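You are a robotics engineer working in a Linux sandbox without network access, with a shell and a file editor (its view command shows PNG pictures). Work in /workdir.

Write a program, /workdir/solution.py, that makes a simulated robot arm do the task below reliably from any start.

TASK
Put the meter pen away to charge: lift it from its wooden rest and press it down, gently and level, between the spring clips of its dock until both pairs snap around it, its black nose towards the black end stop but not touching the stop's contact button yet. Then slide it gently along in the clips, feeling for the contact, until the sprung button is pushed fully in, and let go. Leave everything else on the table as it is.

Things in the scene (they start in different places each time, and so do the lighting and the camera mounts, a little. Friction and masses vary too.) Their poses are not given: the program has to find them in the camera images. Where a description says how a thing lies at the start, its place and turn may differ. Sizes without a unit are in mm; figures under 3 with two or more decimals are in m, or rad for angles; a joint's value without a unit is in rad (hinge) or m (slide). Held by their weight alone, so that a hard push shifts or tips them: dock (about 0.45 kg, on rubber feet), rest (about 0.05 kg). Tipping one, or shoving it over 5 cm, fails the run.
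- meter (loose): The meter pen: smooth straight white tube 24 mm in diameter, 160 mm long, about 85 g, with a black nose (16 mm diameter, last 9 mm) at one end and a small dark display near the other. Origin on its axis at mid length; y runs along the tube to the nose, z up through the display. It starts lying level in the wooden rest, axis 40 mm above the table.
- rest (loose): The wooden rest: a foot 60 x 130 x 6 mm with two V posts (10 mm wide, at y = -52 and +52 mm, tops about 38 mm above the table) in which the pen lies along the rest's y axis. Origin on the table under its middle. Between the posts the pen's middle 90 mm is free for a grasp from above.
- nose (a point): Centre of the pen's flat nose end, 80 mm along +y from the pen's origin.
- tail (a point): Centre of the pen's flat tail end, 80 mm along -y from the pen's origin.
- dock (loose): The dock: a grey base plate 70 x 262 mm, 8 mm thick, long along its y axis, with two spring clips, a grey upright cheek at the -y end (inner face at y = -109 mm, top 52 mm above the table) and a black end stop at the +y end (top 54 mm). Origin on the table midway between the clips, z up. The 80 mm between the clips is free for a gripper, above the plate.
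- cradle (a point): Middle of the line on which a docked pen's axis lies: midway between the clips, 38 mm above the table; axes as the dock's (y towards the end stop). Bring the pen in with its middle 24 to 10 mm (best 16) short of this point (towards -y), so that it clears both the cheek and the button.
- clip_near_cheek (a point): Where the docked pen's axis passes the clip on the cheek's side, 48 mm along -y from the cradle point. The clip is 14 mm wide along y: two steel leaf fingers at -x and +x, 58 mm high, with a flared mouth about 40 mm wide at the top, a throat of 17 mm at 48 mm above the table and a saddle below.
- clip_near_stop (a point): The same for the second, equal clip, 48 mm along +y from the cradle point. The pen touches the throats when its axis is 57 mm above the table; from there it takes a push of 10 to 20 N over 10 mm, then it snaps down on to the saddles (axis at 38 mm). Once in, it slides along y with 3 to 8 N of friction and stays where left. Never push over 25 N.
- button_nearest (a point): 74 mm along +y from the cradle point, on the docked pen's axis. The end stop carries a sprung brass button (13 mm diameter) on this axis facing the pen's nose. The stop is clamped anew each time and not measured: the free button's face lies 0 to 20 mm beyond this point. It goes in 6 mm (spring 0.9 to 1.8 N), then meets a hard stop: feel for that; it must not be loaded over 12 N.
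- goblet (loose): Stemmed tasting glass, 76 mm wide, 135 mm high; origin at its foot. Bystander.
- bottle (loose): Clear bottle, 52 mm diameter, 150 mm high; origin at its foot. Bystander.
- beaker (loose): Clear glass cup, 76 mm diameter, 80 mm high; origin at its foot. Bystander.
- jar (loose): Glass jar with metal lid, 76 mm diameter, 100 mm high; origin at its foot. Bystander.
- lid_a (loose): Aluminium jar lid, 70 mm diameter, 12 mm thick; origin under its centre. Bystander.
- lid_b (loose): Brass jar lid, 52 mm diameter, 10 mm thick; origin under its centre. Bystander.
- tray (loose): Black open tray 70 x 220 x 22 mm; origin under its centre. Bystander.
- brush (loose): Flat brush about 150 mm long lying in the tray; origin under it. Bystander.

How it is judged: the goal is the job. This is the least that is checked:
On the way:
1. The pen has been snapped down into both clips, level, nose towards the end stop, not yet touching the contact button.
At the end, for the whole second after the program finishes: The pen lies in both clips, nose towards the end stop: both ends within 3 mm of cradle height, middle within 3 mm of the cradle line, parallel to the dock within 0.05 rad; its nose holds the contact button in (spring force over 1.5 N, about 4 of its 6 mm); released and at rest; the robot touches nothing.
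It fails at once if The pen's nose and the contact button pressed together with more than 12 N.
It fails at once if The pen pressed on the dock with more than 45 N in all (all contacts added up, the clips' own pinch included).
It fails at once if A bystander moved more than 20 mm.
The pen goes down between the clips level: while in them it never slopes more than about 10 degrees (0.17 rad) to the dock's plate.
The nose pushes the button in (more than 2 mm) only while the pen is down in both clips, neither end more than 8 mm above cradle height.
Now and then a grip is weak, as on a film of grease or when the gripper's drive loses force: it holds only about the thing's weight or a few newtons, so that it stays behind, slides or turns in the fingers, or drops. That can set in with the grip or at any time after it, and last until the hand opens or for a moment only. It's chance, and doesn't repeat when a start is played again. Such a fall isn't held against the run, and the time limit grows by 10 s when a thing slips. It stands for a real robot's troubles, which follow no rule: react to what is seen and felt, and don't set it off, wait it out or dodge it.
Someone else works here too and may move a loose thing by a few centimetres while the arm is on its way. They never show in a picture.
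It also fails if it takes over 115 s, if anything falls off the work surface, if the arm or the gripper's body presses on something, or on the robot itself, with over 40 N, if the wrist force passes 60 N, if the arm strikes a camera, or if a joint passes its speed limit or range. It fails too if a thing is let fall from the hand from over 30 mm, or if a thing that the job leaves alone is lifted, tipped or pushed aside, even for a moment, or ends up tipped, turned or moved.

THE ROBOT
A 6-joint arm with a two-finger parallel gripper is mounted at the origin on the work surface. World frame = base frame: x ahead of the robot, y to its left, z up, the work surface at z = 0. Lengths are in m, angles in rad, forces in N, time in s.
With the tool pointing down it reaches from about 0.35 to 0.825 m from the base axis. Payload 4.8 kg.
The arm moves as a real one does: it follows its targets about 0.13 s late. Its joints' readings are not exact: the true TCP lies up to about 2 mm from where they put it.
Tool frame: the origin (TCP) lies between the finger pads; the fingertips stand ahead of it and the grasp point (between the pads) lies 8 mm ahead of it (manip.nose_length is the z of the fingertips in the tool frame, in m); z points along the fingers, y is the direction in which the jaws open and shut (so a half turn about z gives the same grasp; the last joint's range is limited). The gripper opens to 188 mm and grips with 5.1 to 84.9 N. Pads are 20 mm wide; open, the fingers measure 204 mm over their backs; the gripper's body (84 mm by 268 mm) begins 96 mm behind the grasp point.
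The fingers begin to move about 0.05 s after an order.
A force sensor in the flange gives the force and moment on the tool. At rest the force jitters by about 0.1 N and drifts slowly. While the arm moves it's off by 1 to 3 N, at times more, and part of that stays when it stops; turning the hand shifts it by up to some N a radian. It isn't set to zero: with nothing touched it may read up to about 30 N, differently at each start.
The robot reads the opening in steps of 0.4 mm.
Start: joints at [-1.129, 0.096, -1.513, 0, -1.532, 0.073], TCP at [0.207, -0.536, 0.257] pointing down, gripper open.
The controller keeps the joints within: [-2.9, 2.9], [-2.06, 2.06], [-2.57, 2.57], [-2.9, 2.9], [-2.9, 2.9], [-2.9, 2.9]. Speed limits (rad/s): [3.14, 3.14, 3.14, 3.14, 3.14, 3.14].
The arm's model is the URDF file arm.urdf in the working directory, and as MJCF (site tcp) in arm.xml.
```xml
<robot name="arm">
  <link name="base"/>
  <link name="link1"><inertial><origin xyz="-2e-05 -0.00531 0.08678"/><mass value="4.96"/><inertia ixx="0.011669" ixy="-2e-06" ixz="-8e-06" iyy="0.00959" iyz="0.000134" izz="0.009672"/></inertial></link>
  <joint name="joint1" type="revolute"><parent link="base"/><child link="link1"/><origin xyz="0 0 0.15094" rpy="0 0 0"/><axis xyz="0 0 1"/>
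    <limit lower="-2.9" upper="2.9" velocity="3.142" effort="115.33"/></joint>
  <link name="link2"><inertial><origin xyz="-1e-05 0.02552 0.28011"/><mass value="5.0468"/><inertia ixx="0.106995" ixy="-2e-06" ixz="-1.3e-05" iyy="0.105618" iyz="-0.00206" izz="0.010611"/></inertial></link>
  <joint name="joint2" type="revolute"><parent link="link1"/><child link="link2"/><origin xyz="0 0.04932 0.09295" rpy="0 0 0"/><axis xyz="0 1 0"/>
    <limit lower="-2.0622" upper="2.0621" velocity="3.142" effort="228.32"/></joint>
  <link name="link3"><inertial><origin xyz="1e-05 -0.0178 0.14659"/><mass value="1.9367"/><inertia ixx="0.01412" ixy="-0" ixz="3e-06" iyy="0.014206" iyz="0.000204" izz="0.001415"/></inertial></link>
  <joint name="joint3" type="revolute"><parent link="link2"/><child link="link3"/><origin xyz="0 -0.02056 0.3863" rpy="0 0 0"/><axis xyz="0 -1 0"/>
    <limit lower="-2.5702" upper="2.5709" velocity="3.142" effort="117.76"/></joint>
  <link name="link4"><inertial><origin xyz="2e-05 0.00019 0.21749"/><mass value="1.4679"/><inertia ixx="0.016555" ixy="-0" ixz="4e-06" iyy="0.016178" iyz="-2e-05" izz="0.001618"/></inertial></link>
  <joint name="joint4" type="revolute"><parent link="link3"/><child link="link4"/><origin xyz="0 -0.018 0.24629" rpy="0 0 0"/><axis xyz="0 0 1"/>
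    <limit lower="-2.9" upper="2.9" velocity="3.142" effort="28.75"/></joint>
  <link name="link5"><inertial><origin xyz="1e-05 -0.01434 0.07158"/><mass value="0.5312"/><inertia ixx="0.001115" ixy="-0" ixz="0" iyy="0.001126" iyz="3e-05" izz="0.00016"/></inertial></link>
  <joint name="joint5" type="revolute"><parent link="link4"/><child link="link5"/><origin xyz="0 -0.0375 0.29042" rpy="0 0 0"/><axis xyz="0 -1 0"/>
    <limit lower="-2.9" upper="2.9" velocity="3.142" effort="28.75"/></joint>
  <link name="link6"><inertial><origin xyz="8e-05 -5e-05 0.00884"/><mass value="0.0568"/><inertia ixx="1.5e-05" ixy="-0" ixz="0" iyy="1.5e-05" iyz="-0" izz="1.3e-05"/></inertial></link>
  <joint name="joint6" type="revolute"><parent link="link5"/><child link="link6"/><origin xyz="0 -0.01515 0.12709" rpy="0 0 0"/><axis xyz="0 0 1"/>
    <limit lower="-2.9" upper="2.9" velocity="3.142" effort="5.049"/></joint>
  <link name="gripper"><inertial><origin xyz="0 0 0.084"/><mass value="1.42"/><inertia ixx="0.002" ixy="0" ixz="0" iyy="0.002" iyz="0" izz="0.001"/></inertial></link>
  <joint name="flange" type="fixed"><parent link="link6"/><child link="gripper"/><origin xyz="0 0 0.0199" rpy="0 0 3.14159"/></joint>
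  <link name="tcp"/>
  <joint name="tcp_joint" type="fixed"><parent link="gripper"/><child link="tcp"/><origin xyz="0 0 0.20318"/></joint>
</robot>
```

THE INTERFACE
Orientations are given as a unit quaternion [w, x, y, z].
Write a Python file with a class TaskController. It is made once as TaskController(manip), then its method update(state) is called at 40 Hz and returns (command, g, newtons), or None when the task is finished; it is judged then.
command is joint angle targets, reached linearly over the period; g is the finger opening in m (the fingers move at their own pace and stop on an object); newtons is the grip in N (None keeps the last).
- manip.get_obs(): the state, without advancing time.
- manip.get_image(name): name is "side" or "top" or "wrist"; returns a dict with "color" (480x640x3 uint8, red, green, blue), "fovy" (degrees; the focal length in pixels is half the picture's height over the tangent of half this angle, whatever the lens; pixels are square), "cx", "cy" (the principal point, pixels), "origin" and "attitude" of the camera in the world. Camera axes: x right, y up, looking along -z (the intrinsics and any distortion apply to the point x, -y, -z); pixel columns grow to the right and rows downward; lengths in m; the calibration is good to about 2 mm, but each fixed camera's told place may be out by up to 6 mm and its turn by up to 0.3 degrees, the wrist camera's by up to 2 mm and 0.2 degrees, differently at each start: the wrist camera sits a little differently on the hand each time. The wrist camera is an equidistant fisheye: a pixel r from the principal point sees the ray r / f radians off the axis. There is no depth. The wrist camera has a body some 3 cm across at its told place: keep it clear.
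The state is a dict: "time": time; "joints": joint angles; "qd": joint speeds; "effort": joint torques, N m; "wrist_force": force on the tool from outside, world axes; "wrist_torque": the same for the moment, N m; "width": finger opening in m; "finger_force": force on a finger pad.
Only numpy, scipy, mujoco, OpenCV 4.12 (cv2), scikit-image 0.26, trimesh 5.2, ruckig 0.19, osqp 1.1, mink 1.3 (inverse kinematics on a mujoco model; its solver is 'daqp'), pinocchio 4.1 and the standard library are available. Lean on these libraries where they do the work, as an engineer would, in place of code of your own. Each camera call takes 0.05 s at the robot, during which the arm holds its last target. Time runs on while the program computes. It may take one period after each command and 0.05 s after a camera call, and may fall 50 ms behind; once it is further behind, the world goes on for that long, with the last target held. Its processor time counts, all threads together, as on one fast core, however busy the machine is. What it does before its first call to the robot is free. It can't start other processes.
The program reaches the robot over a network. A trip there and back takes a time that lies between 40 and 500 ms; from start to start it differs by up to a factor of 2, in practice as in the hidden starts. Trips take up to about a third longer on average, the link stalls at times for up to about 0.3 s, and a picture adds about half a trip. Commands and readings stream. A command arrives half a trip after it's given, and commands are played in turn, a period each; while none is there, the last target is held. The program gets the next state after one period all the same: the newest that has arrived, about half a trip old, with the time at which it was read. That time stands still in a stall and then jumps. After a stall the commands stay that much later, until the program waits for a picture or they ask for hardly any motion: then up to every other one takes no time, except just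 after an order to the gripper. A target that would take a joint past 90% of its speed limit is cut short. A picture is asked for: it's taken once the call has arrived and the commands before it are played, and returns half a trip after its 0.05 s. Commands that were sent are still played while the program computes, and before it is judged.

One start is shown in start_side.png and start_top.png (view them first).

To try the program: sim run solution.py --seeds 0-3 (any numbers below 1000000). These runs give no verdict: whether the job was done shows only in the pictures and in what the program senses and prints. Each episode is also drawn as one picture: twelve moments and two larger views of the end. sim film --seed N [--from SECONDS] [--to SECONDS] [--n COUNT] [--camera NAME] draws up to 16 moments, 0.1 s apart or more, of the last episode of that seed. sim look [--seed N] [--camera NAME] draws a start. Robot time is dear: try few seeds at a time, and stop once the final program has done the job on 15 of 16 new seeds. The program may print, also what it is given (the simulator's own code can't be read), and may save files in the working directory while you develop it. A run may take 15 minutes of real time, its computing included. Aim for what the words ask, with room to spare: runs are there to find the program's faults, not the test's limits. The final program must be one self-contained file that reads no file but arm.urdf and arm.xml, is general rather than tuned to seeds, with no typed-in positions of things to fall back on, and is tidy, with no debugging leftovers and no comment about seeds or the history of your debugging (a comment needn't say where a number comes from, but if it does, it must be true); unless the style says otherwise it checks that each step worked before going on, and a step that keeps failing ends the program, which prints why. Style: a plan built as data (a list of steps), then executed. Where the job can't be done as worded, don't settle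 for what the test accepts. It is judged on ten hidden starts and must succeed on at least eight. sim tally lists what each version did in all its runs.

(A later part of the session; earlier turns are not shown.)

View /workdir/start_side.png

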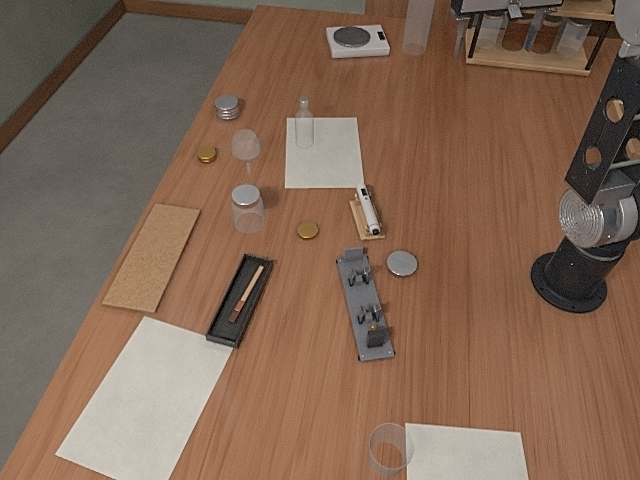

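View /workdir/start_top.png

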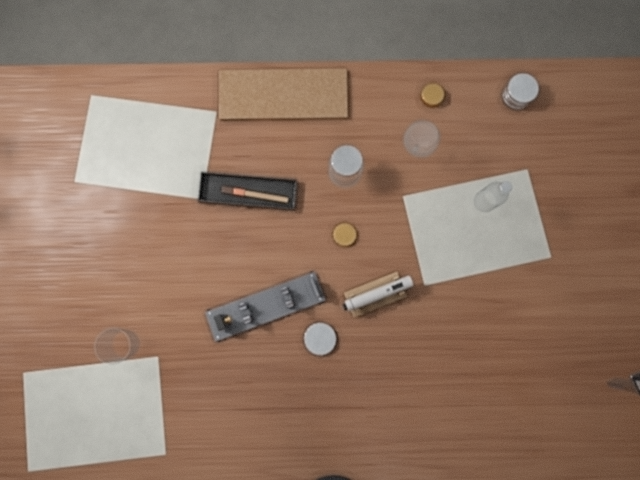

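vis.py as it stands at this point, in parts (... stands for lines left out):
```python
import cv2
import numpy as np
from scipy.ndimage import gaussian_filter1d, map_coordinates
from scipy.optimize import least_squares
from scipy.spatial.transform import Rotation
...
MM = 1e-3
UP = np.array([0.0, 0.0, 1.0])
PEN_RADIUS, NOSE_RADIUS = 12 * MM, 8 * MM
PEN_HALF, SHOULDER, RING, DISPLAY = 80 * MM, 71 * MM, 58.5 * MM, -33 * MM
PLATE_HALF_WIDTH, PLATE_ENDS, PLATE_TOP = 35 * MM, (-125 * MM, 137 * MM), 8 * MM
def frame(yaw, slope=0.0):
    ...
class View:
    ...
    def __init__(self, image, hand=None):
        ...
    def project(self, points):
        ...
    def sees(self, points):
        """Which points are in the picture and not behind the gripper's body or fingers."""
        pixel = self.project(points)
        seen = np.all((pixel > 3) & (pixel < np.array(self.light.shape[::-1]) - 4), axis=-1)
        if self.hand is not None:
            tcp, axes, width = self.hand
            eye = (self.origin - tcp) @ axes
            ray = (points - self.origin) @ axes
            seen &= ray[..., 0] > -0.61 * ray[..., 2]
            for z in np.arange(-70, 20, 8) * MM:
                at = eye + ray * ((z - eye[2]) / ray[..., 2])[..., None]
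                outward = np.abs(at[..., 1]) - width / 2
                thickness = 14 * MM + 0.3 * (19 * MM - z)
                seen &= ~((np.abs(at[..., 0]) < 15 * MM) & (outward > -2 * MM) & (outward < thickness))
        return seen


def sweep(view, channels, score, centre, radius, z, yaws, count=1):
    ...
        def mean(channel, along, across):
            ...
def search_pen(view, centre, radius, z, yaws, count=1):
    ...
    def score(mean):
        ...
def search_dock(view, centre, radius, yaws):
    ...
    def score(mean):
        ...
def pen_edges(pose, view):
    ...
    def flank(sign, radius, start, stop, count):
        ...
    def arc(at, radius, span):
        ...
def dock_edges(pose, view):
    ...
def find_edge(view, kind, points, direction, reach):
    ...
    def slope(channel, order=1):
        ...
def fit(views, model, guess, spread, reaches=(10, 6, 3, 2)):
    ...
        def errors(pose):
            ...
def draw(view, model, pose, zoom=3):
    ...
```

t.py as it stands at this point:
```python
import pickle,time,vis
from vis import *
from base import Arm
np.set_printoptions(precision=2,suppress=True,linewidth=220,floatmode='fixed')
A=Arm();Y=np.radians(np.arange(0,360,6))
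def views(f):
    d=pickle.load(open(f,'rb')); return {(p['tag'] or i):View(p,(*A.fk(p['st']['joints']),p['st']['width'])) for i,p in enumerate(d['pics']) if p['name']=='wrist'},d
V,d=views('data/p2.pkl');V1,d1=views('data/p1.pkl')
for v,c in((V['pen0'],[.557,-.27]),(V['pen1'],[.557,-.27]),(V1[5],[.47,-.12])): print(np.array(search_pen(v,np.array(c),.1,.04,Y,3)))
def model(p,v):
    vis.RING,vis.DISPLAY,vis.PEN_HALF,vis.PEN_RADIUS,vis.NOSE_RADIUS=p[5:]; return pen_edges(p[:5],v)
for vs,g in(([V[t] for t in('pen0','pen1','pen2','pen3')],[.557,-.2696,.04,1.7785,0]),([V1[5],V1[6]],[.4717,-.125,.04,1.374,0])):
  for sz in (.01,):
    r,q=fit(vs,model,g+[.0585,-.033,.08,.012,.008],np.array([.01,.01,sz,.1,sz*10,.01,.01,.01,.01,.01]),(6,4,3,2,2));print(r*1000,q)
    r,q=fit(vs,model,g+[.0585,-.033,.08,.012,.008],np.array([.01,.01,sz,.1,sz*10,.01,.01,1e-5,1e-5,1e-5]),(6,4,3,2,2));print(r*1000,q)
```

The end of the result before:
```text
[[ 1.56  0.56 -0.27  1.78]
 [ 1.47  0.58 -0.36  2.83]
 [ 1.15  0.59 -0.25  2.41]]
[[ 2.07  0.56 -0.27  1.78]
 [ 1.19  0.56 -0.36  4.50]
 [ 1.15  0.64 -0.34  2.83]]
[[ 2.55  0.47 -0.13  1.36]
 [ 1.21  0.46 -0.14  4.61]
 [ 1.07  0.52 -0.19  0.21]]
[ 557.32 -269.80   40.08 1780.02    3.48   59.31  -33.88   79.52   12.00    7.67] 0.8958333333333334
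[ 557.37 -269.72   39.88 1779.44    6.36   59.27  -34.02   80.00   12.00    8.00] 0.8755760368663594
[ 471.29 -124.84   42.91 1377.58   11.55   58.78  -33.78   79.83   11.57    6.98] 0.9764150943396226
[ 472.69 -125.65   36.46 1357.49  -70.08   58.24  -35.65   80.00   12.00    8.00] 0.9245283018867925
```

```bash
cd /workdir; cat > solution.py <<'E'
"""Lift the meter pen from its rest, snap it into the dock's clips and slide it on to the contact button.

The job is the list PLAN at the end of this file; TaskController works through it. Poses are arrays:
dock (x, y, yaw), pen (x, y, z, yaw, slope) and hand (x, y, z of the grasp point, yaw, slope, lean).
"""
from collections import Counter, deque, namedtuple

import cv2
import mink
import mujoco
import numpy as np
import ruckig
from scipy.ndimage import gaussian_filter1d, map_coordinates
from scipy.optimize import least_squares
from scipy.spatial.transform import Rotation

cv2.setNumThreads(1)

MM = 1e-3
PERIOD = 0.025
UP = np.array([0.0, 0.0, 1.0])
ALL_YAWS = np.radians(np.arange(0, 360, 6))

# The pen, from its middle towards its nose. Ring and display edge were measured in wrist pictures.
PEN_RADIUS, NOSE_RADIUS = 12 * MM, 8 * MM
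PEN_HALF, SHOULDER, RING, DISPLAY = 80 * MM, 71 * MM, 59 * MM, -34 * MM
REST_HEIGHT = 40 * MM

# The dock, from the cradle point towards the end stop. The plate's ends were measured in wrist pictures.
PLATE_HALF_WIDTH, PLATE_BACK, PLATE_FRONT, PLATE_TOP = 35 * MM, -125 * MM, 137 * MM, 8 * MM
CLIP, MOUTH_HEIGHT, SEAT_HEIGHT = 48 * MM, 57 * MM, 38 * MM
ENTRY = -16 * MM
BUTTON_NEAREST, BUTTON_FARTHEST, BUTTON_TRAVEL = 74 * MM, 94 * MM, 6 * MM

# The hand.
GRASP_POINT, FINGER_THICKNESS = 8 * MM, 8 * MM
GRIP = 60.0
LEAN = 0.26                 # towards the base, so that the body's far end passes over tall glassware
WRIST_TURN = 2.6            # the most the hand's yaw may differ from its bearing from the base
TRAVEL_HEIGHT = 175 * MM    # fingers and pen pass over the tallest bystander
AIM_HEIGHT = 80 * MM        # the pen passes over the dock
HOLD_DOWN = 8.0             # keeps the dock from being dragged along
TRIES = 4


class StepFailed(Exception):
    """A step's check did not pass."""


def require(condition, reason):
    if not condition:
        raise StepFailed(reason)


# ---------------------------------------------------------------------------------------------- geometry

def frame(yaw, slope=0.0, lean=0.0):
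    """Rows: the unit vectors along, to the left of and above a line with this heading, slope and roll."""
    return Rotation.from_euler("ZYX", [yaw, -slope, lean]).as_matrix().T


def wrap(angle):
    return (angle + np.pi) % (2 * np.pi) - np.pi


def line_pose(middle, direction):
    return np.r_[middle, np.arctan2(direction[1], direction[0]), np.arctan2(direction[2], np.hypot(*direction[:2]))]


def pen_ends(pen, half=PEN_HALF):
    return pen[:3] + np.outer([-half, half], frame(*pen[3:5])[0])


def held_pen(hand, hold):
    """The pen's pose in the world, given its pose `hold` in the hand's frame."""
    axes = frame(*hand[3:])
    return line_pose(hand[:3] + hold[:3] @ axes, frame(*hold[3:])[0] @ axes)


def hold_of(hand, pen):
    axes = frame(*hand[3:])
    return line_pose(axes @ (pen[:3] - hand[:3]), axes @ frame(*pen[3:])[0])


def docked_pen(dock, along, height, slope=0.0):
    return np.r_[dock[:2] + along * frame(dock[2])[0, :2], height, dock[2], slope]


def in_dock_frame(dock, points):
    return (points - np.r_[dock[:2], 0]) @ frame(dock[2]).T


def hand_turn(place, yaw):
    """Yaw, unwrapped for the last joint, and lean of a hand at this place."""
    bearing = np.arctan2(place[1], place[0])
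    turn = wrap(yaw - bearing)
    return bearing + turn, -LEAN * np.clip(2 * np.sin(turn), -1, 1)


def within_wrist_range(place, yaw):
    return abs(wrap(yaw - np.arctan2(place[1], place[0]))) < WRIST_TURN


def hand_for(pen, hold):
    """The hand pose that puts a pen held at `hold` at the pose `pen`."""
    yaw, lean = hand_turn(pen, pen[3] - hold[3])
    axes = frame(*hold[3:]).T @ frame(*pen[3:], lean * np.sign(np.cos(hold[3])))
    heading, dip, lean = Rotation.from_matrix(axes.T).as_euler("ZYX")
    return np.r_[pen[:3] - hold[:3] @ axes, yaw + wrap(heading - yaw), -dip, lean]


# ------------------------------------------------------------------------------------------------ vision

class View:
    """A calibrated picture. With `hand` and the finger opening it is one from the wrist's fisheye."""

    def __init__(self, image, hand=None, opening=None):
        rgb = image["color"].astype(np.float32)
        self.origin = np.array(image["origin"])
        self.axes = Rotation.from_quat(image["attitude"], scalar_first=True).as_matrix() * [1, -1, -1]
        self.focal = rgb.shape[0] / 2 / np.tan(np.radians(image["fovy"]) / 2)
        self.centre = np.array([image["cx"], image["cy"]])
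        self.hand, self.opening = hand, opening
        total = rgb.sum(axis=2)
        self.light = total / np.median(total[:300])
        self.warm = (rgb[..., 0] - rgb[..., 2]) / (total + 30)

    def project(self, points):
        ray = (points - self.origin) @ self.axes
        if self.hand is None:
            scale = 1 / ray[..., 2]
        else:
            radial = np.maximum(np.hypot(ray[..., 0], ray[..., 1]), 1e-9)
            scale = np.arctan2(radial, ray[..., 2]) / radial
        return self.centre + self.focal * ray[..., :2] * scale[..., None]

    def sample(self, channel, pixel):
        return map_coordinates(channel, [pixel[..., 1], pixel[..., 0]], order=1, mode="nearest")

    def sees(self, points):
        """Which points are in the picture and not behind the gripper's body or fingers."""
        pixel = self.project(points)
        seen = np.all((pixel > 3) & (pixel < np.array(self.light.shape[::-1]) - 4), axis=-1)
        if self.hand is not None:
            axes = frame(*self.hand[3:])
            eye = axes @ (self.origin - self.hand[:3])
            ray = (points - self.origin) @ axes.T
            seen &= ray[..., 0] > 0.6 * ray[..., 2]
            for height in np.arange(-11, 80, 8) * MM:
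                at = eye + ray * ((height - eye[2]) / ray[..., 2])[..., None]
                outward = np.abs(at[..., 1]) - self.opening / 2
                seen &= (np.abs(at[..., 0]) > 15 * MM) | (outward < -2 * MM) | (outward > 16 * MM + 0.3 * height)
        return seen


def sweep(view, channels, score, centre, radius, z, yaws):
    """Slide and turn a template over the plane at height z; return distinct (x, y, yaw), best first."""
    step, margin = 2 * MM, 76
    half = int(radius / step) + margin
    grid = np.arange(-half, half + 1) * step
    points = np.stack([*np.meshgrid(centre[0] + grid, centre[1] + grid), np.full((len(grid),) * 2, z)], axis=-1)
    plan = cv2.remap(np.dstack(channels), view.project(points).astype(np.float32), None, cv2.INTER_LINEAR)
    seen = view.sees(points)
    require(seen.any(), "the place to search is out of sight")
    plan[~seen] = np.median(plan[seen], axis=0)
    size = len(grid) - 2 * margin
    found = []
    for yaw in yaws:
        turned = cv2.warpAffine(plan, cv2.getRotationMatrix2D((half, half), np.degrees(yaw), 1), plan.shape[:2])
        sums = [cv2.integral(channel, sdepth=cv2.CV_32F) for channel in cv2.split(turned)]

        def mean(channel, along, across):
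            """The channel's mean over a rectangle (in mm) of the template, for every place of the template."""
            u0, u1, v0, v1 = (slice(k, k + size) for k in (margin + (edge + 1) // 2 for edge in (*along, *across)))
            s = sums[channel]
            return (s[v1, u1] - s[v0, u1] - s[v1, u0] + s[v0, u0]) / ((u1.start - u0.start) * (v1.start - v0.start))

        _, best, _, at = cv2.minMaxLoc(score(mean))
        found.append((best, np.r_[centre[:2] + (np.array(at) + margin - half) * step @ frame(yaw)[:2, :2], yaw]))
    distinct = []
    for _, pose in sorted(found, key=lambda one: -one[0]):
        if all(np.linalg.norm((pose - other)[:2]) > 30 * MM or np.cos(pose[2] - other[2]) < 0 for other in distinct):
            distinct.append(pose)
    return distinct


def search_pen(view, centre, radius, z):
    """Likely poses of a white bar on a darker or more coloured ground, with a black nose and a display."""
    def score(mean):
        parts = ((-77, -63), (-15, 25), (25, 65))
        tube, pale = (np.minimum.reduce([mean(channel, part, (-7, 7)) for part in parts]) for channel in (0, 1))
        flank = np.maximum(mean(1, (-61, 65), (15, 23)), mean(1, (-61, 65), (-23, -15)))
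        nose = mean(0, (73, 79), (-5, 5))
        around = np.minimum.reduce([mean(0, (73, 81), (13, 21)), mean(0, (73, 81), (-21, -13)),
                                    mean(0, (85, 93), (-5, 5))])
        display = mean(0, (-53, -37), (-5, 5))
        return (np.minimum(tube - nose, 0.6) + np.minimum(around - nose, 0.4) + np.clip(tube - display, 0, 0.6)
                + 1.5 * np.minimum(pale - flank, 0.5) + 2 * np.minimum(pale, 0.1))

    shade = np.log(view.light + 0.15)
    found = sweep(view, [shade, shade - 3 * np.clip(view.warm - 0.04, 0, 1)], score, centre, radius, z, ALL_YAWS)
    return [np.array([x, y, z, yaw, 0]) for x, y, yaw in found[:4]]


def search_dock(view, centre, radius, yaws):
    """The likeliest pose of a grey plate with a brass button and a black stop at its front."""
    def score(mean):
        plate = mean(0, (-125, 137), (-35, 35))
        sides = mean(0, (-125, 137), (39, 51)) + mean(0, (-125, 137), (-51, -39))
        ends = mean(0, (141, 149), (-35, 35)) + mean(0, (-137, -129), (-35, 35))
        stop = mean(1, (85, 121), (-9, 9)) - mean(1, (-109, -73), (-9, 9))
        return plate - 0.4 * sides - 0.15 * ends + 0.3 * np.clip(stop, -0.5, 0.5)

    light, warm = (cv2.GaussianBlur(channel, (0, 0), 1) for channel in (view.light, view.warm))
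    grey = np.clip((0.12 - warm) / 0.06, 0, 1) * np.clip(np.minimum(light - 0.35, 1.6 - light) / 0.25, 0, 1)
    return sweep(view, [grey, np.clip(5 * warm, 0, 1) - np.clip(light, 0, 1)], score, centre, radius, PLATE_TOP, yaws)[0]


# Points of a model that should lie on an edge of some kind, met when going in `direction`. `part` tells
# the long sides, which place a thing across, from the marks that place it lengthways.
Edge = namedtuple("Edge", "part kind points direction")


def pen_edges(pen, view):
    middle, along = pen[:3], frame(*pen[3:])[0]
    eye = view.origin - middle
    towards = eye - (eye @ along) * along
    distance = np.linalg.norm(towards)
    towards /= distance
    side = np.cross(towards, along)

    def flank(sign, radius, start, stop, count):
        out = radius / distance * towards + sign * np.sqrt(1 - (radius / distance) ** 2) * side
        return middle + radius * out + np.outer(np.linspace(start, stop, count) * MM, along), out

    def arc(at, radius, span):
        angle = np.linspace(-span, span, 9)
        return middle + at * along + radius * (np.outer(np.cos(angle), towards) + np.outer(np.sin(angle), side))

    return [*(Edge("side", "any", *flank(sign, PEN_RADIUS, -76, 68, 37)) for sign in (1, -1)),
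            *(Edge("side", "lighter", *flank(sign, NOSE_RADIUS, 73.5, 78, 4)) for sign in (1, -1)),
            Edge("mark", "darker", arc(SHOULDER, PEN_RADIUS if eye @ along < SHOULDER else NOSE_RADIUS, 0.5), along),
            Edge("mark", "line", arc(RING, PEN_RADIUS, 0.6), along),
            Edge("mark", "darker", arc(DISPLAY, PEN_RADIUS, 0.3), -along),
            Edge("mark", "any", arc(-PEN_HALF, PEN_RADIUS, 0.8), -along)]


def dock_edges(dock, view):
    """The plate's sides and the end under the camera: the upper edge, or the lower where the face shows."""
    along, left, _ = frame(dock[2])
    origin = np.r_[dock[:2], 0]
    end = PLATE_FRONT if np.cos(view.hand[3] - dock[2]) > 0 else PLATE_BACK
    rims = [("side", sign * left, PLATE_HALF_WIDTH, np.outer(np.linspace(-110, 120, 40) * MM, along)) for sign in (1, -1)]
    rims.append(("mark", np.sign(end) * along, abs(end), np.outer(np.linspace(-26, 26, 20) * MM, left)))
    return [Edge(part, "warmer", origin + offset * out + run + ((view.origin - origin) @ out < offset) * PLATE_TOP * UP, out)
            for part, out, offset, run in rims]


def find_edge(view, edge, reach):
    """Search `reach` pixels to either side of each point; return pixels found, search directions and weights."""
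    pixel = view.project(edge.points)
    normal = view.project(edge.points + MM * edge.direction) - pixel
    normal /= np.linalg.norm(normal, axis=1, keepdims=True)
    offsets = np.arange(-reach - 3, reach + 3.01, 0.5)
    line = pixel[:, None] + offsets[:, None] * normal[:, None]
    light = view.sample(view.light, line)
    light /= light.mean(axis=1, keepdims=True) + 0.15
    lighter, dip = (gaussian_filter1d(light, 1.6, order=order, mode="nearest") for order in (1, 2))
    warmer = gaussian_filter1d(view.sample(view.warm, line), 1.6, order=1, mode="nearest")
    response = {"lighter": 4 * lighter, "darker": -4 * lighter, "line": 12 * dip, "warmer": 20 * warmer,
                "any": np.hypot(6 * lighter, 20 * warmer)}[edge.kind]
    peak = 6 + np.argmax(response[:, 6:-6] * (1 - 0.3 * (offsets[6:-6] / reach) ** 2), axis=1)
    before, top, after = (response[np.arange(len(peak)), peak + k] for k in (-1, 0, 1))
    shift = np.clip((after - before) / np.maximum(2 * (2 * top - before - after), 1e-6), -1, 1)
    return pixel + (offsets[peak] + 0.5 * shift)[:, None] * normal, normal, np.clip((top - 0.06) / 0.2, 0, 1)


Fit = namedtuple("Fit", "pose quality")
GOOD_FIT = 0.45


def fit(views, model, guess, spread, reaches=(8, 5, 3, 2)):
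    """Pull a model on to the pictures' edges. Quality: the share of its sides or marks found, whichever is less."""
    pose = guess = np.array(guess, float)
    for reach in reaches:
        edges = [(view, edge) for view in views for edge in model(pose, view)]
        found, normal, weight = map(np.concatenate, zip(*(find_edge(view, edge, reach) for view, edge in edges)))
        seen = np.concatenate([view.sees(edge.points) for view, edge in edges])

        def errors(trial):
            pixels = [view.project(np.vstack([edge.points for edge in model(trial, view)])) for view in views]
            return np.sum((np.vstack(pixels) - found) * normal, axis=1)

        def cost(trial):
            error = errors(trial) * 4 / reach
            return np.r_[seen * weight * np.sign(error) * np.sqrt(np.log1p(error ** 2)) * reach / 4, (trial - guess) / spread]

        pose = least_squares(cost, pose, x_scale=np.minimum(spread, 0.01), max_nfev=10, ftol=1e-3).x
    matched = seen & (np.abs(errors(pose)) < 1.5) & (weight > 0.2)
    mark = np.concatenate([[edge.part == "mark"] * len(edge.points) for _, edge in edges])
    return Fit(pose, min(matched[part].sum() / max(seen[part].sum(), 12) for part in (mark, ~mark)))


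def best_fit(views, model, guesses, spread, enough=0.8):
    """Fit from one guess after another, until one is plainly right."""
    fits = []
    for guess in guesses:
        fits.append(fit(views, model, guess, spread))
        if fits[-1].quality >= enough:
            break
    return max(fits, key=lambda one: one.quality)


def spot_pen(view, guess, radius):
    """The pen as one picture shows it; its distance from the camera is only rough."""
    found = best_fit([view], pen_edges, [*search_pen(view, guess, radius, guess[2]), guess], [0.02, 0.02, 0.02, 0.1, 0.1])
    require(found.quality > GOOD_FIT, "the pen is not to be seen")
    return found.pose


def triangulate(views, pens):
    """The pen whose ends lie on the lines of sight of all these single-picture poses."""
    ends = []
    for points in zip(*map(pen_ends, pens)):
        rays = [point - view.origin for point, view in zip(points, views)]
        across = [np.eye(3) - np.outer(ray, ray) / (ray @ ray) for ray in rays]
        ends.append(np.linalg.solve(sum(across), sum(a @ view.origin for a, view in zip(across, views))))
    return line_pose(np.mean(ends, axis=0), ends[1] - ends[0])


def spot_dock(view, guess):
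    """The dock, tracked from its last pose or, if it has been moved, searched for nearby."""
    spread = [0.02, 0.02, 0.1]
    found = fit([view], dock_edges, guess, spread)
    if found.quality < 0.6:
        guess = search_dock(view, guess, 80 * MM, guess[2] + np.radians(np.arange(-30, 31, 3)))
        found = max(found, fit([view], dock_edges, guess, spread, (14, 8, 5, 3, 2)), key=lambda one: one.quality)
    require(found.quality > GOOD_FIT, "the dock is not to be seen")
    return found.pose


def spot_button(view, dock):
    """Where along the dock the button's brass begins and ends."""
    along, left, _ = frame(dock[2])
    places = np.arange(BUTTON_NEAREST - 6 * MM, BUTTON_FARTHEST + 20 * MM, 0.1 * MM)
    points = docked_pen(dock, 0, SEAT_HEIGHT)[:3] + places[:, None, None] * along + np.outer(np.arange(-3, 4) * MM, left)
    pixel = view.project(points)
    brass = (view.sample(view.warm, pixel) * view.sample(view.light, pixel)).mean(axis=1)
    peak = np.argmax(brass)
    require(brass[peak] > 0.08, "the button is not to be seen")
    dull = np.flatnonzero(np.r_[True, brass[1:-1] < 0.4 * brass[peak], True])
    return places[dull[dull <= peak].max()], places[dull[dull >= peak].min()]


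# --------------------------------------------------------------------------------------------------- arm

class Arm:
    """Hand targets, readings and pictures. Motions are generators that yield once per control period."""

    FLIP = np.diag([1.0, -1.0, -1.0])

    def __init__(self, manip):
        self.manip = manip
        self.kinematics = mink.Configuration(mujoco.MjModel.from_xml_path("arm.xml"))
        self.task = mink.FrameTask("tcp", "site", position_cost=1.0, orientation_cost=0.3)
        self.history = deque(maxlen=12)
        self.read(manip.get_obs())
        self.joints = np.array(self.state["joints"])
        self.target = self.hand.copy()
        self.opening = self.state["width"]
        self.zero = self.state["wrist_force"]

    def read(self, state):
        self.state = state
        self.history.append(state)
        self.kinematics.update(state["joints"])
        tcp = self.kinematics.get_transform_frame_to_world("tcp", "site")
        tool = tcp.rotation().as_matrix()
        yaw, dip, lean = Rotation.from_matrix(tool @ self.FLIP).as_euler("ZYX")
        self.hand = np.r_[tcp.translation() + GRASP_POINT * tool[:, 2], yaw, -dip, lean]

    @property
    def force(self):
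        return np.mean([state["wrist_force"] for state in list(self.history)[-4:]], axis=0) - self.zero

    @property
    def stalled(self):
        return len(self.history) > 3 and self.history[-1]["time"] == self.history[-4]["time"]

    @property
    def holding(self):
        return abs(self.state["width"] - 2 * PEN_RADIUS) < 4 * MM and self.opening == 0

    def tare(self):
        self.zero = np.mean([state["wrist_force"] for state in self.history], axis=0)

    def aim(self, hand):
        self.target = np.array(hand, float)
        tool = frame(*hand[3:]).T @ self.FLIP
        self.task.set_target(mink.SE3.from_rotation_and_translation(mink.SO3.from_matrix(tool),
                                                                    hand[:3] - GRASP_POINT * tool[:, 2]))
        self.kinematics.update(self.joints)
        for _ in range(2):
            self.kinematics.integrate_inplace(mink.solve_ik(self.kinematics, [self.task], 1.0, "daqp", 1e-6), 1.0)
        self.joints = self.kinematics.q

    def move(self, goal, speed=0.3, until=lambda: False):
        """Go straight to a hand pose; brake and return True as soon as `until` holds."""
        planner, now, result = ruckig.Ruckig(6, PERIOD), ruckig.InputParameter(6), ruckig.OutputParameter(6)
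        now.current_position, now.target_position = list(self.target), list(goal)
        now.max_velocity = [speed] * 3 + [1.3, 0.6, 0.6]
        now.max_acceleration = [0.8] * 3 + [3.0] * 3
        now.max_jerk = [6.0] * 3 + [20.0] * 3
        now.synchronization = ruckig.Synchronization.Phase
        stopped, working = False, True
        while working:
            if not stopped and until():
                stopped, now.control_interface = True, ruckig.ControlInterface.Velocity
            working = planner.update(now, result) == ruckig.Result.Working
            result.pass_to_input(now)
            self.aim(np.array(result.new_position))
            yield
        return stopped

    def rise(self, height, speed=0.2, until=lambda: False):
        return self.move(np.r_[self.target[:2], height, self.target[3:]], speed, until)

    def creep(self, velocity):
        """One period at this velocity, or at none while no fresh reading is coming in."""
        if not self.stalled:
            self.aim(self.target + np.r_[velocity * PERIOD, 0, 0, 0])
        yield

    def wait(self, seconds, until=lambda: False):
        for _ in range(round(seconds / PERIOD)):
            if until():
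                return
            yield

    def settle(self):
        """Wait until the readings show the arm at rest near its target."""
        def still():
            turned = np.ptp([state["joints"] for state in list(self.history)[-5:]], axis=0)
            near = np.linalg.norm(self.hand[:3] - self.target[:3]) < 1.5 * MM
            return near and turned.max() < 5e-4 and not self.stalled
        yield from self.wait(0.2)
        yield from self.wait(1.3, still)

    def set_fingers(self, opening):
        self.opening = opening
        if opening > 0:
            yield from self.wait(2.0, lambda: abs(self.state["width"] - opening) < 2 * MM)
        else:
            yield from self.wait(1.5, lambda: self.state["finger_force"] > 0.8 * GRIP)
            yield from self.wait(0.15)

    def look(self):
        image = self.manip.get_image("wrist")
        self.read(self.manip.get_obs())
        return View(image, self.hand, self.state["width"])


# --------------------------------------------------------------------------------------------------- job

class Job:
    """The steps of the plan and what they have found out."""

    def __init__(self, arm):
        self.arm = arm
        self.parked = arm.target.copy()
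        self.dock = self.pen = None
        self.picked_at = None       # where the pen lay when it was last grasped
        self.hold = None            # the pen's pose in the hand's frame
        self.button = None          # the free button's face, along the dock
        self.friction = None        # of the pen sliding in the clips
        self.hold_down = HOLD_DOWN

    # What is known about the pen.

    def heights_at_clips(self):
        """The pen's height at each clip if it lies along the dock, nose to the stop; otherwise None."""
        tail, nose = in_dock_frame(self.dock, pen_ends(self.pen))
        if max(abs(tail[1]), abs(nose[1])) > 9 * MM or tail[0] > -CLIP or nose[0] < CLIP + 5 * MM:
            return None
        return np.interp([-CLIP, CLIP], [tail[0], nose[0]], [tail[2], nose[2]])

    def on_clips(self):
        heights = self.heights_at_clips()
        return heights is not None and SEAT_HEIGHT - 8 * MM < heights.min() and heights.max() < MOUTH_HEIGHT + 8 * MM

    def seated(self):
        return self.on_clips() and self.heights_at_clips().max() < SEAT_HEIGHT + 6 * MM

    def button_depth(self):
        return in_dock_frame(self.dock, pen_ends(self.pen))[1, 0] - self.button

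    def track_held_pen(self, view):
        """Update the pen's pose in the hand, in case it has slipped."""
        require(self.arm.holding, "the pen is no longer in the hand")

        def model(hold, view):
            return pen_edges(held_pen(view.hand, hold), view)

        found = fit([view], model, self.hold, [2 * MM, 1 * MM, 0.2 * MM, 0.005, 0.002], (4, 2))
        slips = [[shift * MM, 0, sink * MM, 0, slope] for slope in (0, 0.2, -0.2) for shift in (0, 8, -8, 18, -18)
                 for sink in (-3,)]
        if found.quality < 0.7:
            slipped = best_fit([view], model, self.hold + slips, [20 * MM, 0.3 * MM, 6 * MM, 0.003, 0.1])
            if slipped.quality > found.quality + 0.1:
                print("the pen has shifted in the fingers")
                found = slipped
        require(found.quality > GOOD_FIT, "the pen has turned too far in the fingers to be made out")
        self.hold = found.pose
        self.pen = held_pen(view.hand, self.hold)

    def track_docked_pen(self, view):
        """Update the dock and the pen in its clips; seen aslant, the pen's height shows against the plate."""
        self.dock = spot_dock(view, self.dock)
        along = in_dock_frame(self.dock, self.pen[:3])[0]
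        guesses = [(along + shift * MM, height, slope) for shift in (0, -8, 8, -18)
                   for height, slope in ((SEAT_HEIGHT, 0), (MOUTH_HEIGHT, 0), (48 * MM, 0.2), (48 * MM, -0.2))]
        found = best_fit([view], lambda p, v: pen_edges(docked_pen(self.dock, *p), v), guesses, [0.02, 0.01, 0.05], 0.65)
        require(found.quality > GOOD_FIT, "the pen is not to be seen in the clips")
        self.pen = docked_pen(self.dock, *found.pose)

    # Motions shared by the steps.

    def hover(self, pen, aside):
        """Look down on a pen from the travel height, with the camera this far to the left of it."""
        yaw, _ = hand_turn(pen, pen[3] + np.pi * (not within_wrist_range(pen, pen[3])))
        place = pen[:2] + [-55 * MM, aside] @ frame(yaw)[:2, :2]
        place *= np.clip(np.linalg.norm(place), 0.35, 0.78) / np.linalg.norm(place)
        yield from self.arm.move(np.r_[place, TRAVEL_HEIGHT, yaw, 0, 0])
        yield from self.arm.settle()
        return self.arm.look()

    def bear_on_dock(self, forward, down):
        """One period of creeping along and down on to the dock, giving way to any sideways force."""
        along, left, _ = frame(self.dock[2])
        give = np.clip(0.2 * MM * (self.arm.force @ left), -1.5 * MM, 1.5 * MM)
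        return self.arm.creep(forward * along + give * left - down * UP)

    def hold_down_speed(self):
        return np.clip(0.12 * MM * (self.hold_down - self.arm.force[2]), -1.2 * MM, 1.2 * MM)

    def touch_down(self, lowest, speed):
        """Creep down until something is felt, then take the pressure off; return whether it was."""
        arm = self.arm
        while arm.force[2] < 3 and arm.target[2] > lowest:
            yield from arm.creep(-speed * UP)
        yield from arm.wait(0.6, lambda: arm.force[2] > 3)
        touched = arm.force[2] > 3
        if touched:
            yield from arm.rise(arm.hand[2])
        return touched

    def let_go(self):
        """Open, and take back the target's lead over the hand so that the hand doesn't spring forward."""
        arm = self.arm
        arm.opening = 50 * MM
        yield from arm.wait(0.1)
        yield from arm.move(np.r_[arm.hand[:3], arm.target[3:]])
        yield from arm.set_fingers(50 * MM)

    def back_off(self):
        """After a failed step: leave the pen on something, and bring the empty hand up."""
        arm = self.arm
        if arm.holding and arm.hand[2] > max(MOUTH_HEIGHT, self.picked_at[2]) + 5 * MM:
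            goal = hand_for(self.picked_at, np.clip(self.hold, [-1, -1, -1, -4, -0.3], [1, 1, 1, 4, 0.3]))
            if np.linalg.norm(goal[:2] - arm.target[:2]) > 30 * MM:
                yield from arm.rise(TRAVEL_HEIGHT)
            yield from arm.move(np.r_[goal[:2], arm.target[2], goal[3:]])
            yield from arm.settle()
            arm.tare()
            if not (yield from arm.rise(goal[2] + 10 * MM, 25 * MM, lambda: arm.force[2] > 3)):
                yield from self.touch_down(goal[2] - 5 * MM, 5 * MM)
            self.pen = self.picked_at
        if arm.opening == 0:
            yield from self.let_go()
        yield from arm.rise(max(arm.target[2], TRAVEL_HEIGHT))

    # The steps.

    def survey(self):
        """Find dock and pen roughly, in the overhead picture."""
        arm = self.arm
        if np.linalg.norm(arm.target - self.parked) > MM:
            yield from arm.move(self.parked)
        view = View(arm.manip.get_image("top"))
        middle = view.origin - view.axes[:, 2] * view.origin[2] / view.axes[2, 2]
        self.dock = search_dock(view, middle, 0.42, ALL_YAWS)
        fits = [fit([view], pen_edges, guess, [0.01, 0.01, 0.003, 0.1, 0.01], (3, 2))
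                for guess in search_pen(view, middle, 0.42, REST_HEIGHT)]
        fits = [one for one in fits if one.quality > 0.3 and 0.25 < np.linalg.norm(one.pose[:2]) < 0.83]
        require(fits, "no pen within reach in the overhead picture")
        self.pen = fits[0].pose

    def find_pen(self):
        """Measure the pen in two wrist pictures, taken from either side of it."""
        self.arm.opening = 100 * MM
        first = yield from self.hover(self.pen, 35 * MM)
        rough = spot_pen(first, self.pen, 0.2)
        left = frame(*rough[3:])[1] * (1 if within_wrist_range(rough, rough[3]) else -1)
        second = yield from self.hover(rough, -65 * MM if (first.origin - rough[:3]) @ left > 0 else 35 * MM)
        views = [first, second]
        found = fit(views, pen_edges, triangulate(views, [rough, spot_pen(second, rough, 0.07)]), [0.02, 0.02, 0.02, 0.1, 0.2])
        self.pen = rough
        require(found.quality > GOOD_FIT and 0 < found.pose[2] < 0.1, "the two pictures of the pen disagree")
        self.pen = found.pose
        if np.linalg.norm(self.pen[:2] - self.dock[:2]) < 80 * MM:
            self.dock = spot_dock(second, self.dock)
        for height in (PEN_RADIUS, SEAT_HEIGHT if self.on_clips() else REST_HEIGHT, MOUTH_HEIGHT):
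            if np.abs(pen_ends(self.pen, CLIP)[:, 2] - height).max() < 6 * MM:
                self.pen[[2, 4]] = height, 0

    def grasp(self):
        """Take the pen by its middle, with the camera over the nose if the wrist turns that far."""
        arm = self.arm
        require(abs(self.pen[4]) < 0.5, "the pen stands too steeply to be grasped")
        on_table = self.pen[2] < 25 * MM
        arm.opening = (38 if on_table else 50) * MM
        hold = np.array([0, 0 if self.hold is None else self.hold[1], -1 * MM, 0, 0])
        hold[3] = 0 if within_wrist_range(self.pen, self.pen[3]) else np.pi
        goal = hand_for(self.pen, hold)
        yield from arm.move(np.r_[goal[:2], TRAVEL_HEIGHT - 10 * MM, goal[3:]])
        yield from arm.rise(goal[2] + 40 * MM)
        yield from arm.settle()
        found = fit([arm.look()], pen_edges, self.pen, [0.01, 0.01, 0.1 * MM, 0.05, 0.001])
        require(found.quality > GOOD_FIT, "the pen is no longer where it was")
        self.pen = found.pose
        goal = hand_for(self.pen, hold)
        tips = (arm.manip.nose_length - GRASP_POINT) + (arm.opening / 2 + FINGER_THICKNESS) * abs(np.sin(goal[5]))
        stop = np.r_[goal[:2], max(goal[2], tips + 4 * MM), goal[3:]]
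        stop[:2] += (stop[2] - goal[2]) * frame(*goal[3:])[2, :2]
        arm.tare()
        yield from arm.move(stop + np.r_[30 * MM * UP, 0, 0, 0])
        blocked = yield from arm.move(stop, 25 * MM, lambda: arm.force[2] > 6)
        require(not blocked, "the fingers met something on the way down")
        yield from arm.settle()
        if stop[2] > goal[2]:
            yield from self.touch_down(max(goal[2], tips - 3 * MM), 3 * MM)
        yield from arm.set_fingers(0)
        require(arm.holding, "the fingers did not close on the pen")
        require(arm.state["finger_force"] > 0.5 * GRIP, "the grip is weak")
        view = arm.look()
        self.hold = hold_of(view.hand, self.pen)
        self.picked_at = self.pen.copy()
        found = fit([view], lambda h, v: pen_edges(held_pen(v.hand, h), v), self.hold, [5 * MM, 5 * MM, 0.1 * MM, 0.03, 0.001])
        require(found.quality > GOOD_FIT, "the pen is not to be seen between the fingers")
        self.hold = found.pose

    def lift(self):
        """Raise the pen a little and see that it comes along, then take it up to the travel height."""
        arm = self.arm
        yield from arm.rise(arm.target[2] + 22 * MM, 0.05)
        yield from arm.settle()
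        self.track_held_pen(arm.look())
        require(self.hold[2] > -9 * MM, "the pen is sliding out of the fingers")
        yield from arm.rise(TRAVEL_HEIGHT, 0.2, lambda: not arm.holding)
        require(arm.holding, "the pen has dropped")

    def carry(self):
        """Bring the pen over the dock and find the dock in a wrist picture."""
        arm = self.arm

        def dropped():
            if arm.holding:
                self.pen = np.r_[arm.hand[:2], PEN_RADIUS, arm.hand[3] + self.hold[3], 0]
            return not arm.holding

        yield from arm.move(hand_for(docked_pen(self.dock, ENTRY, TRAVEL_HEIGHT), self.hold), 0.25, dropped)
        yield from arm.settle()
        require(not dropped(), "the pen has dropped")
        self.dock = spot_dock(arm.look(), self.dock)

    def align(self):
        """Line the pen up just over the clips, correcting until one picture shows pen and dock in line."""
        arm = self.arm
        for _ in range(4):
            goal = hand_for(docked_pen(self.dock, ENTRY, AIM_HEIGHT), self.hold)
            if np.linalg.norm(goal[:2] - arm.target[:2]) > 10 * MM:
                yield from arm.move(np.r_[goal[:2], arm.target[2], goal[3:]])
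            yield from arm.move(goal, 0.15)
            yield from arm.settle()
            view = arm.look()
            self.track_held_pen(view)
            require(abs(self.hold[4]) < 0.3 and abs(in_dock_frame(self.dock, view.hand[:3])[0]) < 28 * MM,
                    "the pen has slipped too far in the fingers")
            self.dock = spot_dock(view, self.dock)
            wanted = docked_pen(self.dock, ENTRY, AIM_HEIGHT)
            if np.abs(pen_ends(self.pen) - pen_ends(wanted)).max() < 3 * MM:
                yield from arm.move(hand_for(docked_pen(self.dock, ENTRY, MOUTH_HEIGHT + 8 * MM), self.hold), 0.05)
                self.pen = docked_pen(self.dock, ENTRY, MOUTH_HEIGHT)
                return
        raise StepFailed("pen and dock don't come into line")

    def press(self):
        """Push down through the throats; stop when the force has peaked and fallen, as the clips snap shut."""
        arm = self.arm
        yield from arm.settle()
        arm.tare()
        above_seat = held_pen(arm.hand, self.hold)[2] - SEAT_HEIGHT
        seat = arm.hand[2] - above_seat
        peak, touch = 0.0, None
        for _ in range(round(14 / PERIOD)):
            push = arm.force[2]
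            peak = max(peak, push)
            require(arm.holding, "the pen has left the fingers")
            require(push < 24, "the pen does not go in")
            if touch is None and push > 3:
                touch = arm.hand[2]
                seat = touch - (MOUTH_HEIGHT - SEAT_HEIGHT) if touch > seat + 12 * MM else seat
            if peak > 6 and push < 0.3 * peak:
                break
            require(arm.hand[2] > seat + (6 * MM if peak < 6 else -6 * MM), "no snap was felt: the pen slides in the fingers")
            speed = np.clip(0.4 * MM * (23 - push), 0, 5 * MM)
            yield from self.bear_on_dock(0, speed if arm.target[2] > seat + 3 * MM else min(speed, 1.2 * MM))
        else:
            raise StepFailed("the pen does not go in")
        while arm.target[2] > seat + 2.5 * MM:
            yield from self.bear_on_dock(0, 5 * MM)

    def seat(self):
        """Bear down until the saddles carry the pen, and see that it lies level in both clips."""
        arm = self.arm
        if self.seated():
            yield from arm.settle()
            arm.tare()
        lowest = arm.target[2] - 9 * MM
        while arm.force[2] < 0.75 * self.hold_down:
            require(arm.target[2] > lowest, "the saddles were not felt: the pen slides in the fingers")
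            yield from self.bear_on_dock(0, self.hold_down_speed())
        self.track_docked_pen(arm.look())
        require(self.seated(), "the pen is not down in both clips")

    def slide(self):
        raise StepFailed("todo")

    def release(self):
        """Let go, and see from above that the pen stays seated and keeps the button in."""
        arm = self.arm
        yield from self.let_go()
        yield from arm.rise(AIM_HEIGHT, 0.1)
        yield from arm.settle()
        self.track_docked_pen(arm.look())
        require(self.seated(), "the pen is not down in both clips")
        require(self.button_depth() > BUTTON_TRAVEL - 1 * MM, "the button has come out again")
        yield from arm.rise(TRAVEL_HEIGHT)


# A step is passed over if `skip` holds. If it fails, the hand backs off and the plan goes on from `resume`.
Step = namedtuple("Step", "action resume skip", defaults=[None])

PLAN = [
    Step(Job.survey, resume=Job.survey),
    Step(Job.find_pen, resume=Job.survey),
    Step(Job.grasp, resume=Job.find_pen),
    Step(Job.lift, resume=Job.find_pen, skip=Job.on_clips),
    Step(Job.carry, resume=Job.find_pen, skip=Job.on_clips),
    Step(Job.align, resume=Job.find_pen, skip=Job.on_clips),
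    Step(Job.press, resume=Job.find_pen, skip=Job.seated),
    Step(Job.seat, resume=Job.find_pen),
    Step(Job.slide, resume=Job.find_pen),
    Step(Job.release, resume=Job.find_pen),
]


class TaskController:
    def __init__(self, manip):
        self.arm = Arm(manip)
        self.job = Job(self.arm)
        self.run = self.execute(PLAN)

    def execute(self, plan):
        actions = [step.action for step in plan]
        failures = Counter()
        index = 0
        while index < len(plan):
            step = plan[index]
            name = step.action.__name__
            try:
                if not (step.skip and step.skip(self.job)):
                    yield from step.action(self.job)
                index += 1
            except StepFailed as reason:
                failures[name] += 1
                print(f"{self.arm.state['time']:.1f} s: {name} failed: {reason}")
                yield from self.job.back_off()
                if failures[name] >= TRIES:
                    print(f"giving up: {name} failed {TRIES} times, last because {reason}")
                    return
                index = actions.index(step.resume)
        print(f"{self.arm.state['time']:.1f} s: the pen is docked, the button {self.job.button_depth() / MM:.1f} mm in")

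    def update(self, state):
        self.arm.read(state)
        try:
            next(self.run)
        except StopIteration:
            return None
        return self.arm.joints, self.arm.opening, GRIP
E
cat > harness.py <<'E'

# ---- test harness (appended to a copy of solution.py)
import pickle, os, time as _time, functools
np.set_printoptions(precision=1, suppress=True, linewidth=200, floatmode='fixed')
LOG=dict(log=[],pics=[],fits=[]); TAG=['']; VERB=int(open('verb').read())
_fit=fit
def fit(views, model, guess, spread, *a):
    r=_fit(views, model, guess, spread, *a)
    if VERB: print('      fit',model.__name__,len(views),np.array(guess,float)*1000,'->',r.pose*1000,round(r.quality,2))
    return r
def _wrap(f):
    @functools.wraps(f)
    def g(job):
        TAG[0]=f.__name__; t=job.arm.state['time']
        try: yield from f(job)
        finally:
            if VERB: print(f"  {f.__name__} {t:.1f}-{job.arm.state['time']:.1f} pen",None if job.pen is None else job.pen*1000,'hold',None if job.hold is None else job.hold*1000)
            TAG[0]='after_'+f.__name__
    return g
#INJECT
_w={s.action:_wrap(s.action) for s in PLAN}
PLAN=[s._replace(action=_w[s.action],resume=_w[s.resume]) for s in PLAN]
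class _M:
    def __init__(s,m): s.m=m; s.nose_length=m.nose_length; s.get_obs=m.get_obs
    def get_image(s,n):
        im=s.m.get_image(n); LOG['pics'].append(dict(im,name=n,tag=TAG[0],st=s.m.get_obs(),dock=None if C[0].job.dock is None else C[0].job.dock.copy())); return im
C=[]
_TC=TaskController
class TaskController(_TC):
    def __init__(s,m): C.append(s); super().__init__(_M(m))
    def save(s):
        n=len([f for f in os.listdir('data') if f.startswith('r')]); LOG['button']=s.job.button
        pickle.dump(LOG,open(f'data/r{n}_{os.getpid()}.pkl','wb')); print('saved',f'r{n}_{os.getpid()}')
    def update(s,st):
        try: r=super().update(st)
        except Exception:
            import traceback; print(traceback.format_exc()); r=None
        if st['time']>112: r=None; print('OUT OF TIME')
        LOG['log'].append(dict(st,cmd=s.arm.target.copy(),hand=s.arm.hand.copy(),F=s.arm.force,tag=TAG[0],dock=None if s.job.dock is None else s.job.dock.copy()))
        if r is None: s.save()
        return r
E
cat > mk.sh <<'E'
#!/bin/bash
# mk.sh out.py [inject.py]
python - "$@" <<'P'
import sys
inj=open(sys.argv[2]).read() if len(sys.argv)>2 else ''
open(sys.argv[1],'w').write(open('solution.py').read()+open('harness.py').read().replace('#INJECT',inj))
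P
E
chmod +x mk.sh; echo 1 > verb
cat > exp1.py <<'E'
def slide(job):
    arm=job.arm; F=frame(job.dock[2]); d0=job.dock.copy()
    print('button',np.array(spot_button(arm.look(),job.dock))*1000)
    for hd,sg,dist in ((4,1,3),(8,1,3),(12,1,3),(12,-1,4),(8,-1,3),(4,-1,3),(0,-1,3),(0,1,4)):
        job.hold_down=hd; s0=arm.hand[:3]@F[0]; rec=[]
        for _ in range(80): yield from job.bear_on_dock(0,job.hold_down_speed()*1.5)
        while sg*(arm.hand[:3]@F[0]-s0)<dist*MM:
            mv=sg*(arm.hand[:3]@F[0]-s0)
            if mv>1.5*MM: rec.append(F@arm.force)
            yield from job.bear_on_dock(sg*(2 if mv>.3*MM else 5)*MM,job.hold_down_speed())
        job.track_docked_pen(arm.look())
        print('HD',hd,sg,'F',np.mean(rec,0),'dock moved',in_dock_frame(d0,np.r_[job.dock[:2],0])*1000,'pen',in_dock_frame(job.dock,job.pen[:3])*1000)
    yield from job.let_go()
PLAN=PLAN[:8]+[Step(slide,Job.find_pen)]
Job.button_depth=lambda s:0
E
./mk.sh test.py exp1.py
cat > t.py <<'E'
import pickle,time
from solution import *
np.set_printoptions(precision=1,suppress=True,linewidth=220,floatmode='fixed')
d=pickle.load(open('data/p2.pkl','rb'))
class M:
    def get_obs(s): return d['log'][0]
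A=Arm(M());V={}
for p in d['pics']:
    if p['name']=='wrist': A.read(p['st']); V[p['tag']]=View(p,A.hand,p['st']['width'])
J=Job(A);J.dock=d['log'][0]['dk'].copy()
g=np.array([.56,-.27,.04,1.78,0]);vs=[V['pen0'],V['pen1']];ps=[spot_pen(v,g,.2) for v in vs];print(np.array(ps)*1000)
t=triangulate(vs,ps);f=fit(vs,pen_edges,t,[.02,.02,.02,.1,.2]);print(t*1000,f.pose*1000,f.quality)
h=hold_of(V['grip'].hand,f.pose);print(h*1000, hand_for(f.pose,h)*1000,V['grip'].hand*1000)
h2=h.copy();h2[3]+=np.pi;h2[4]=.1;print(held_pen(hand_for(f.pose,h2),h2)*1000,hand_for(f.pose,h2)*1000)
m=lambda h,v:pen_edges(held_pen(v.hand,h),v)
for t in('grip','lift','over','low','pressed','slid','stop'):
    a=fit([V[t]],m,h,[2*MM,MM,.2*MM,.005,.002],(4,2));b=fit([V[t]],m,h,[20*MM,.3*MM,6*MM,.003,.1]);print(t,a.pose*1000,round(a.quality,2),b.pose*1000,round(b.quality,2))
for t in('dock0','dock3','over','low','pressed','slid','stop','open','end'):
    J.dock=spot_dock(V[t],J.dock);print(t,J.dock*1000,round(fit([V[t]],dock_edges,J.dock,[.02,.02,.1]).quality,2),np.array(spot_button(V[t],J.dock))*1000)
    if t in('pressed','slid','stop','open','end'):
        if t!='open' and t!='end':J.pen=held_pen(V[t].hand,h)
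        t0=time.process_time();J.track_docked_pen(V[t]);print('   ',in_dock_frame(J.dock,pen_ends(J.pen)).ravel()*1000,time.process_time()-t0)
top=d['pics'][0]
for i in range(40):
    v=View(dict(top,color=cv2.imread(f'looks/top_{i}.png')[...,::-1]));c=np.array([.55,0])
    fs=[fit([v],pen_edges,g,[.01,.01,.003,.1,.01],(3,2)) for g in search_pen(v,c,.42,.04)]
    print(i,search_dock(v,c,.42,ALL_YAWS)*1000,fs[0].pose*1000,[round(float(f.quality),2) for f in fs])
E
python t.py
```

```text
[[ 557.5 -269.6   38.9 1774.4  -11.6]
 [ 557.3 -269.2   39.5 1778.9    0.6]]
[ 557.3 -269.6   39.6 1778.8    6.2] [ 557.3 -269.4   39.4 1778.2   -0.6] 0.9305555555555556
[ 0.2 -0.3 -1.5  0.6 -0.7] [ 556.7 -269.8   40.8 1777.9    0.3 -260.0] [ 556.7 -269.8   40.8 1777.9    0.3 -259.8]
[ 557.3 -269.4   39.4 1778.2   -0.6] [  557.2  -269.0    40.9 -1389.7    97.1   261.3]
grip [-0.4 -0.5 -1.5 -0.1 -0.9] 0.74 [ -0.4  -0.4  -0.7  -0.2 -15.3] 0.79
lift [-0.4 -0.4 -1.5 -0.3 -1.0] 0.87 [ -0.5  -0.4  -1.2  -0.6 -18.4] 0.87
over [-0.8 -0.9 -1.5  0.7 -0.8] 0.88 [ -0.6  -0.6   0.8  -1.1 -20.0] 0.92
low [-0.7 -0.5 -1.5  0.2 -0.8] 0.87 [ -0.7  -0.4  -0.2  -0.4 -11.9] 0.87
pressed [-0.8 -0.5 -1.5  0.3 -0.7] 0.68 [ -0.8  -0.4  -0.0  -0.3 -17.2] 0.67
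slid [-1.0 -0.6 -1.5  0.3 -0.7] 0.68 [-1.0 -0.4 -0.0 -0.2 -4.7] 0.67
stop [-0.8 -0.6 -1.5  0.0 -0.8] 0.68 [ -0.9  -0.4  -0.3  -0.7 -14.2] 0.69
dock0 [ 457.5  124.1 1880.8] 1.0 [79.4 92.5]
dock3 [ 457.5  123.9 1879.9] 0.95 [79.8 92.8]
over [ 457.8  123.8 1881.2] 0.56 [80.2 93.4]
low [ 458.1  123.7 1880.8] 0.67 [80.3 93.6]
pressed [ 458.5  123.6 1880.5] 0.83 [80.5 93.7]
    [-92.5   0.0  39.7  67.5  -0.0  38.2] 0.05774585099999996
slid [ 458.1  123.5 1878.2] 0.83 [80.4 93.7]
    [-91.8  -0.0  40.5  68.2  -0.0  41.3] 0.7726848320000004
Traceback (most recent call last):
  File "/workdir/t.py", line 19, in <module>
    J.dock=spot_dock(V[t],J.dock);print(t,J.dock*1000,round(fit([V[t]],dock_edges,J.dock,[.02,.02,.1]).quality,2),np.array(spot_button(V[t],J.dock))*1000)
           ~~~~~~~~~^^^^^^^^^^^^^
  File "/workdir/solution.py", line 338, in spot_dock
    require(found.quality > GOOD_FIT, "the dock is not to be seen")
    ~~~~~~~^^^^^^^^^^^^^^^^^^^^^^^^^^^^^^^^^^^^^^^^^^^^^^^^^^^^^^^^
  File "/workdir/solution.py", line 52, in require
    raise StepFailed(reason)
solution.StepFailed: the dock is not to be seen
```

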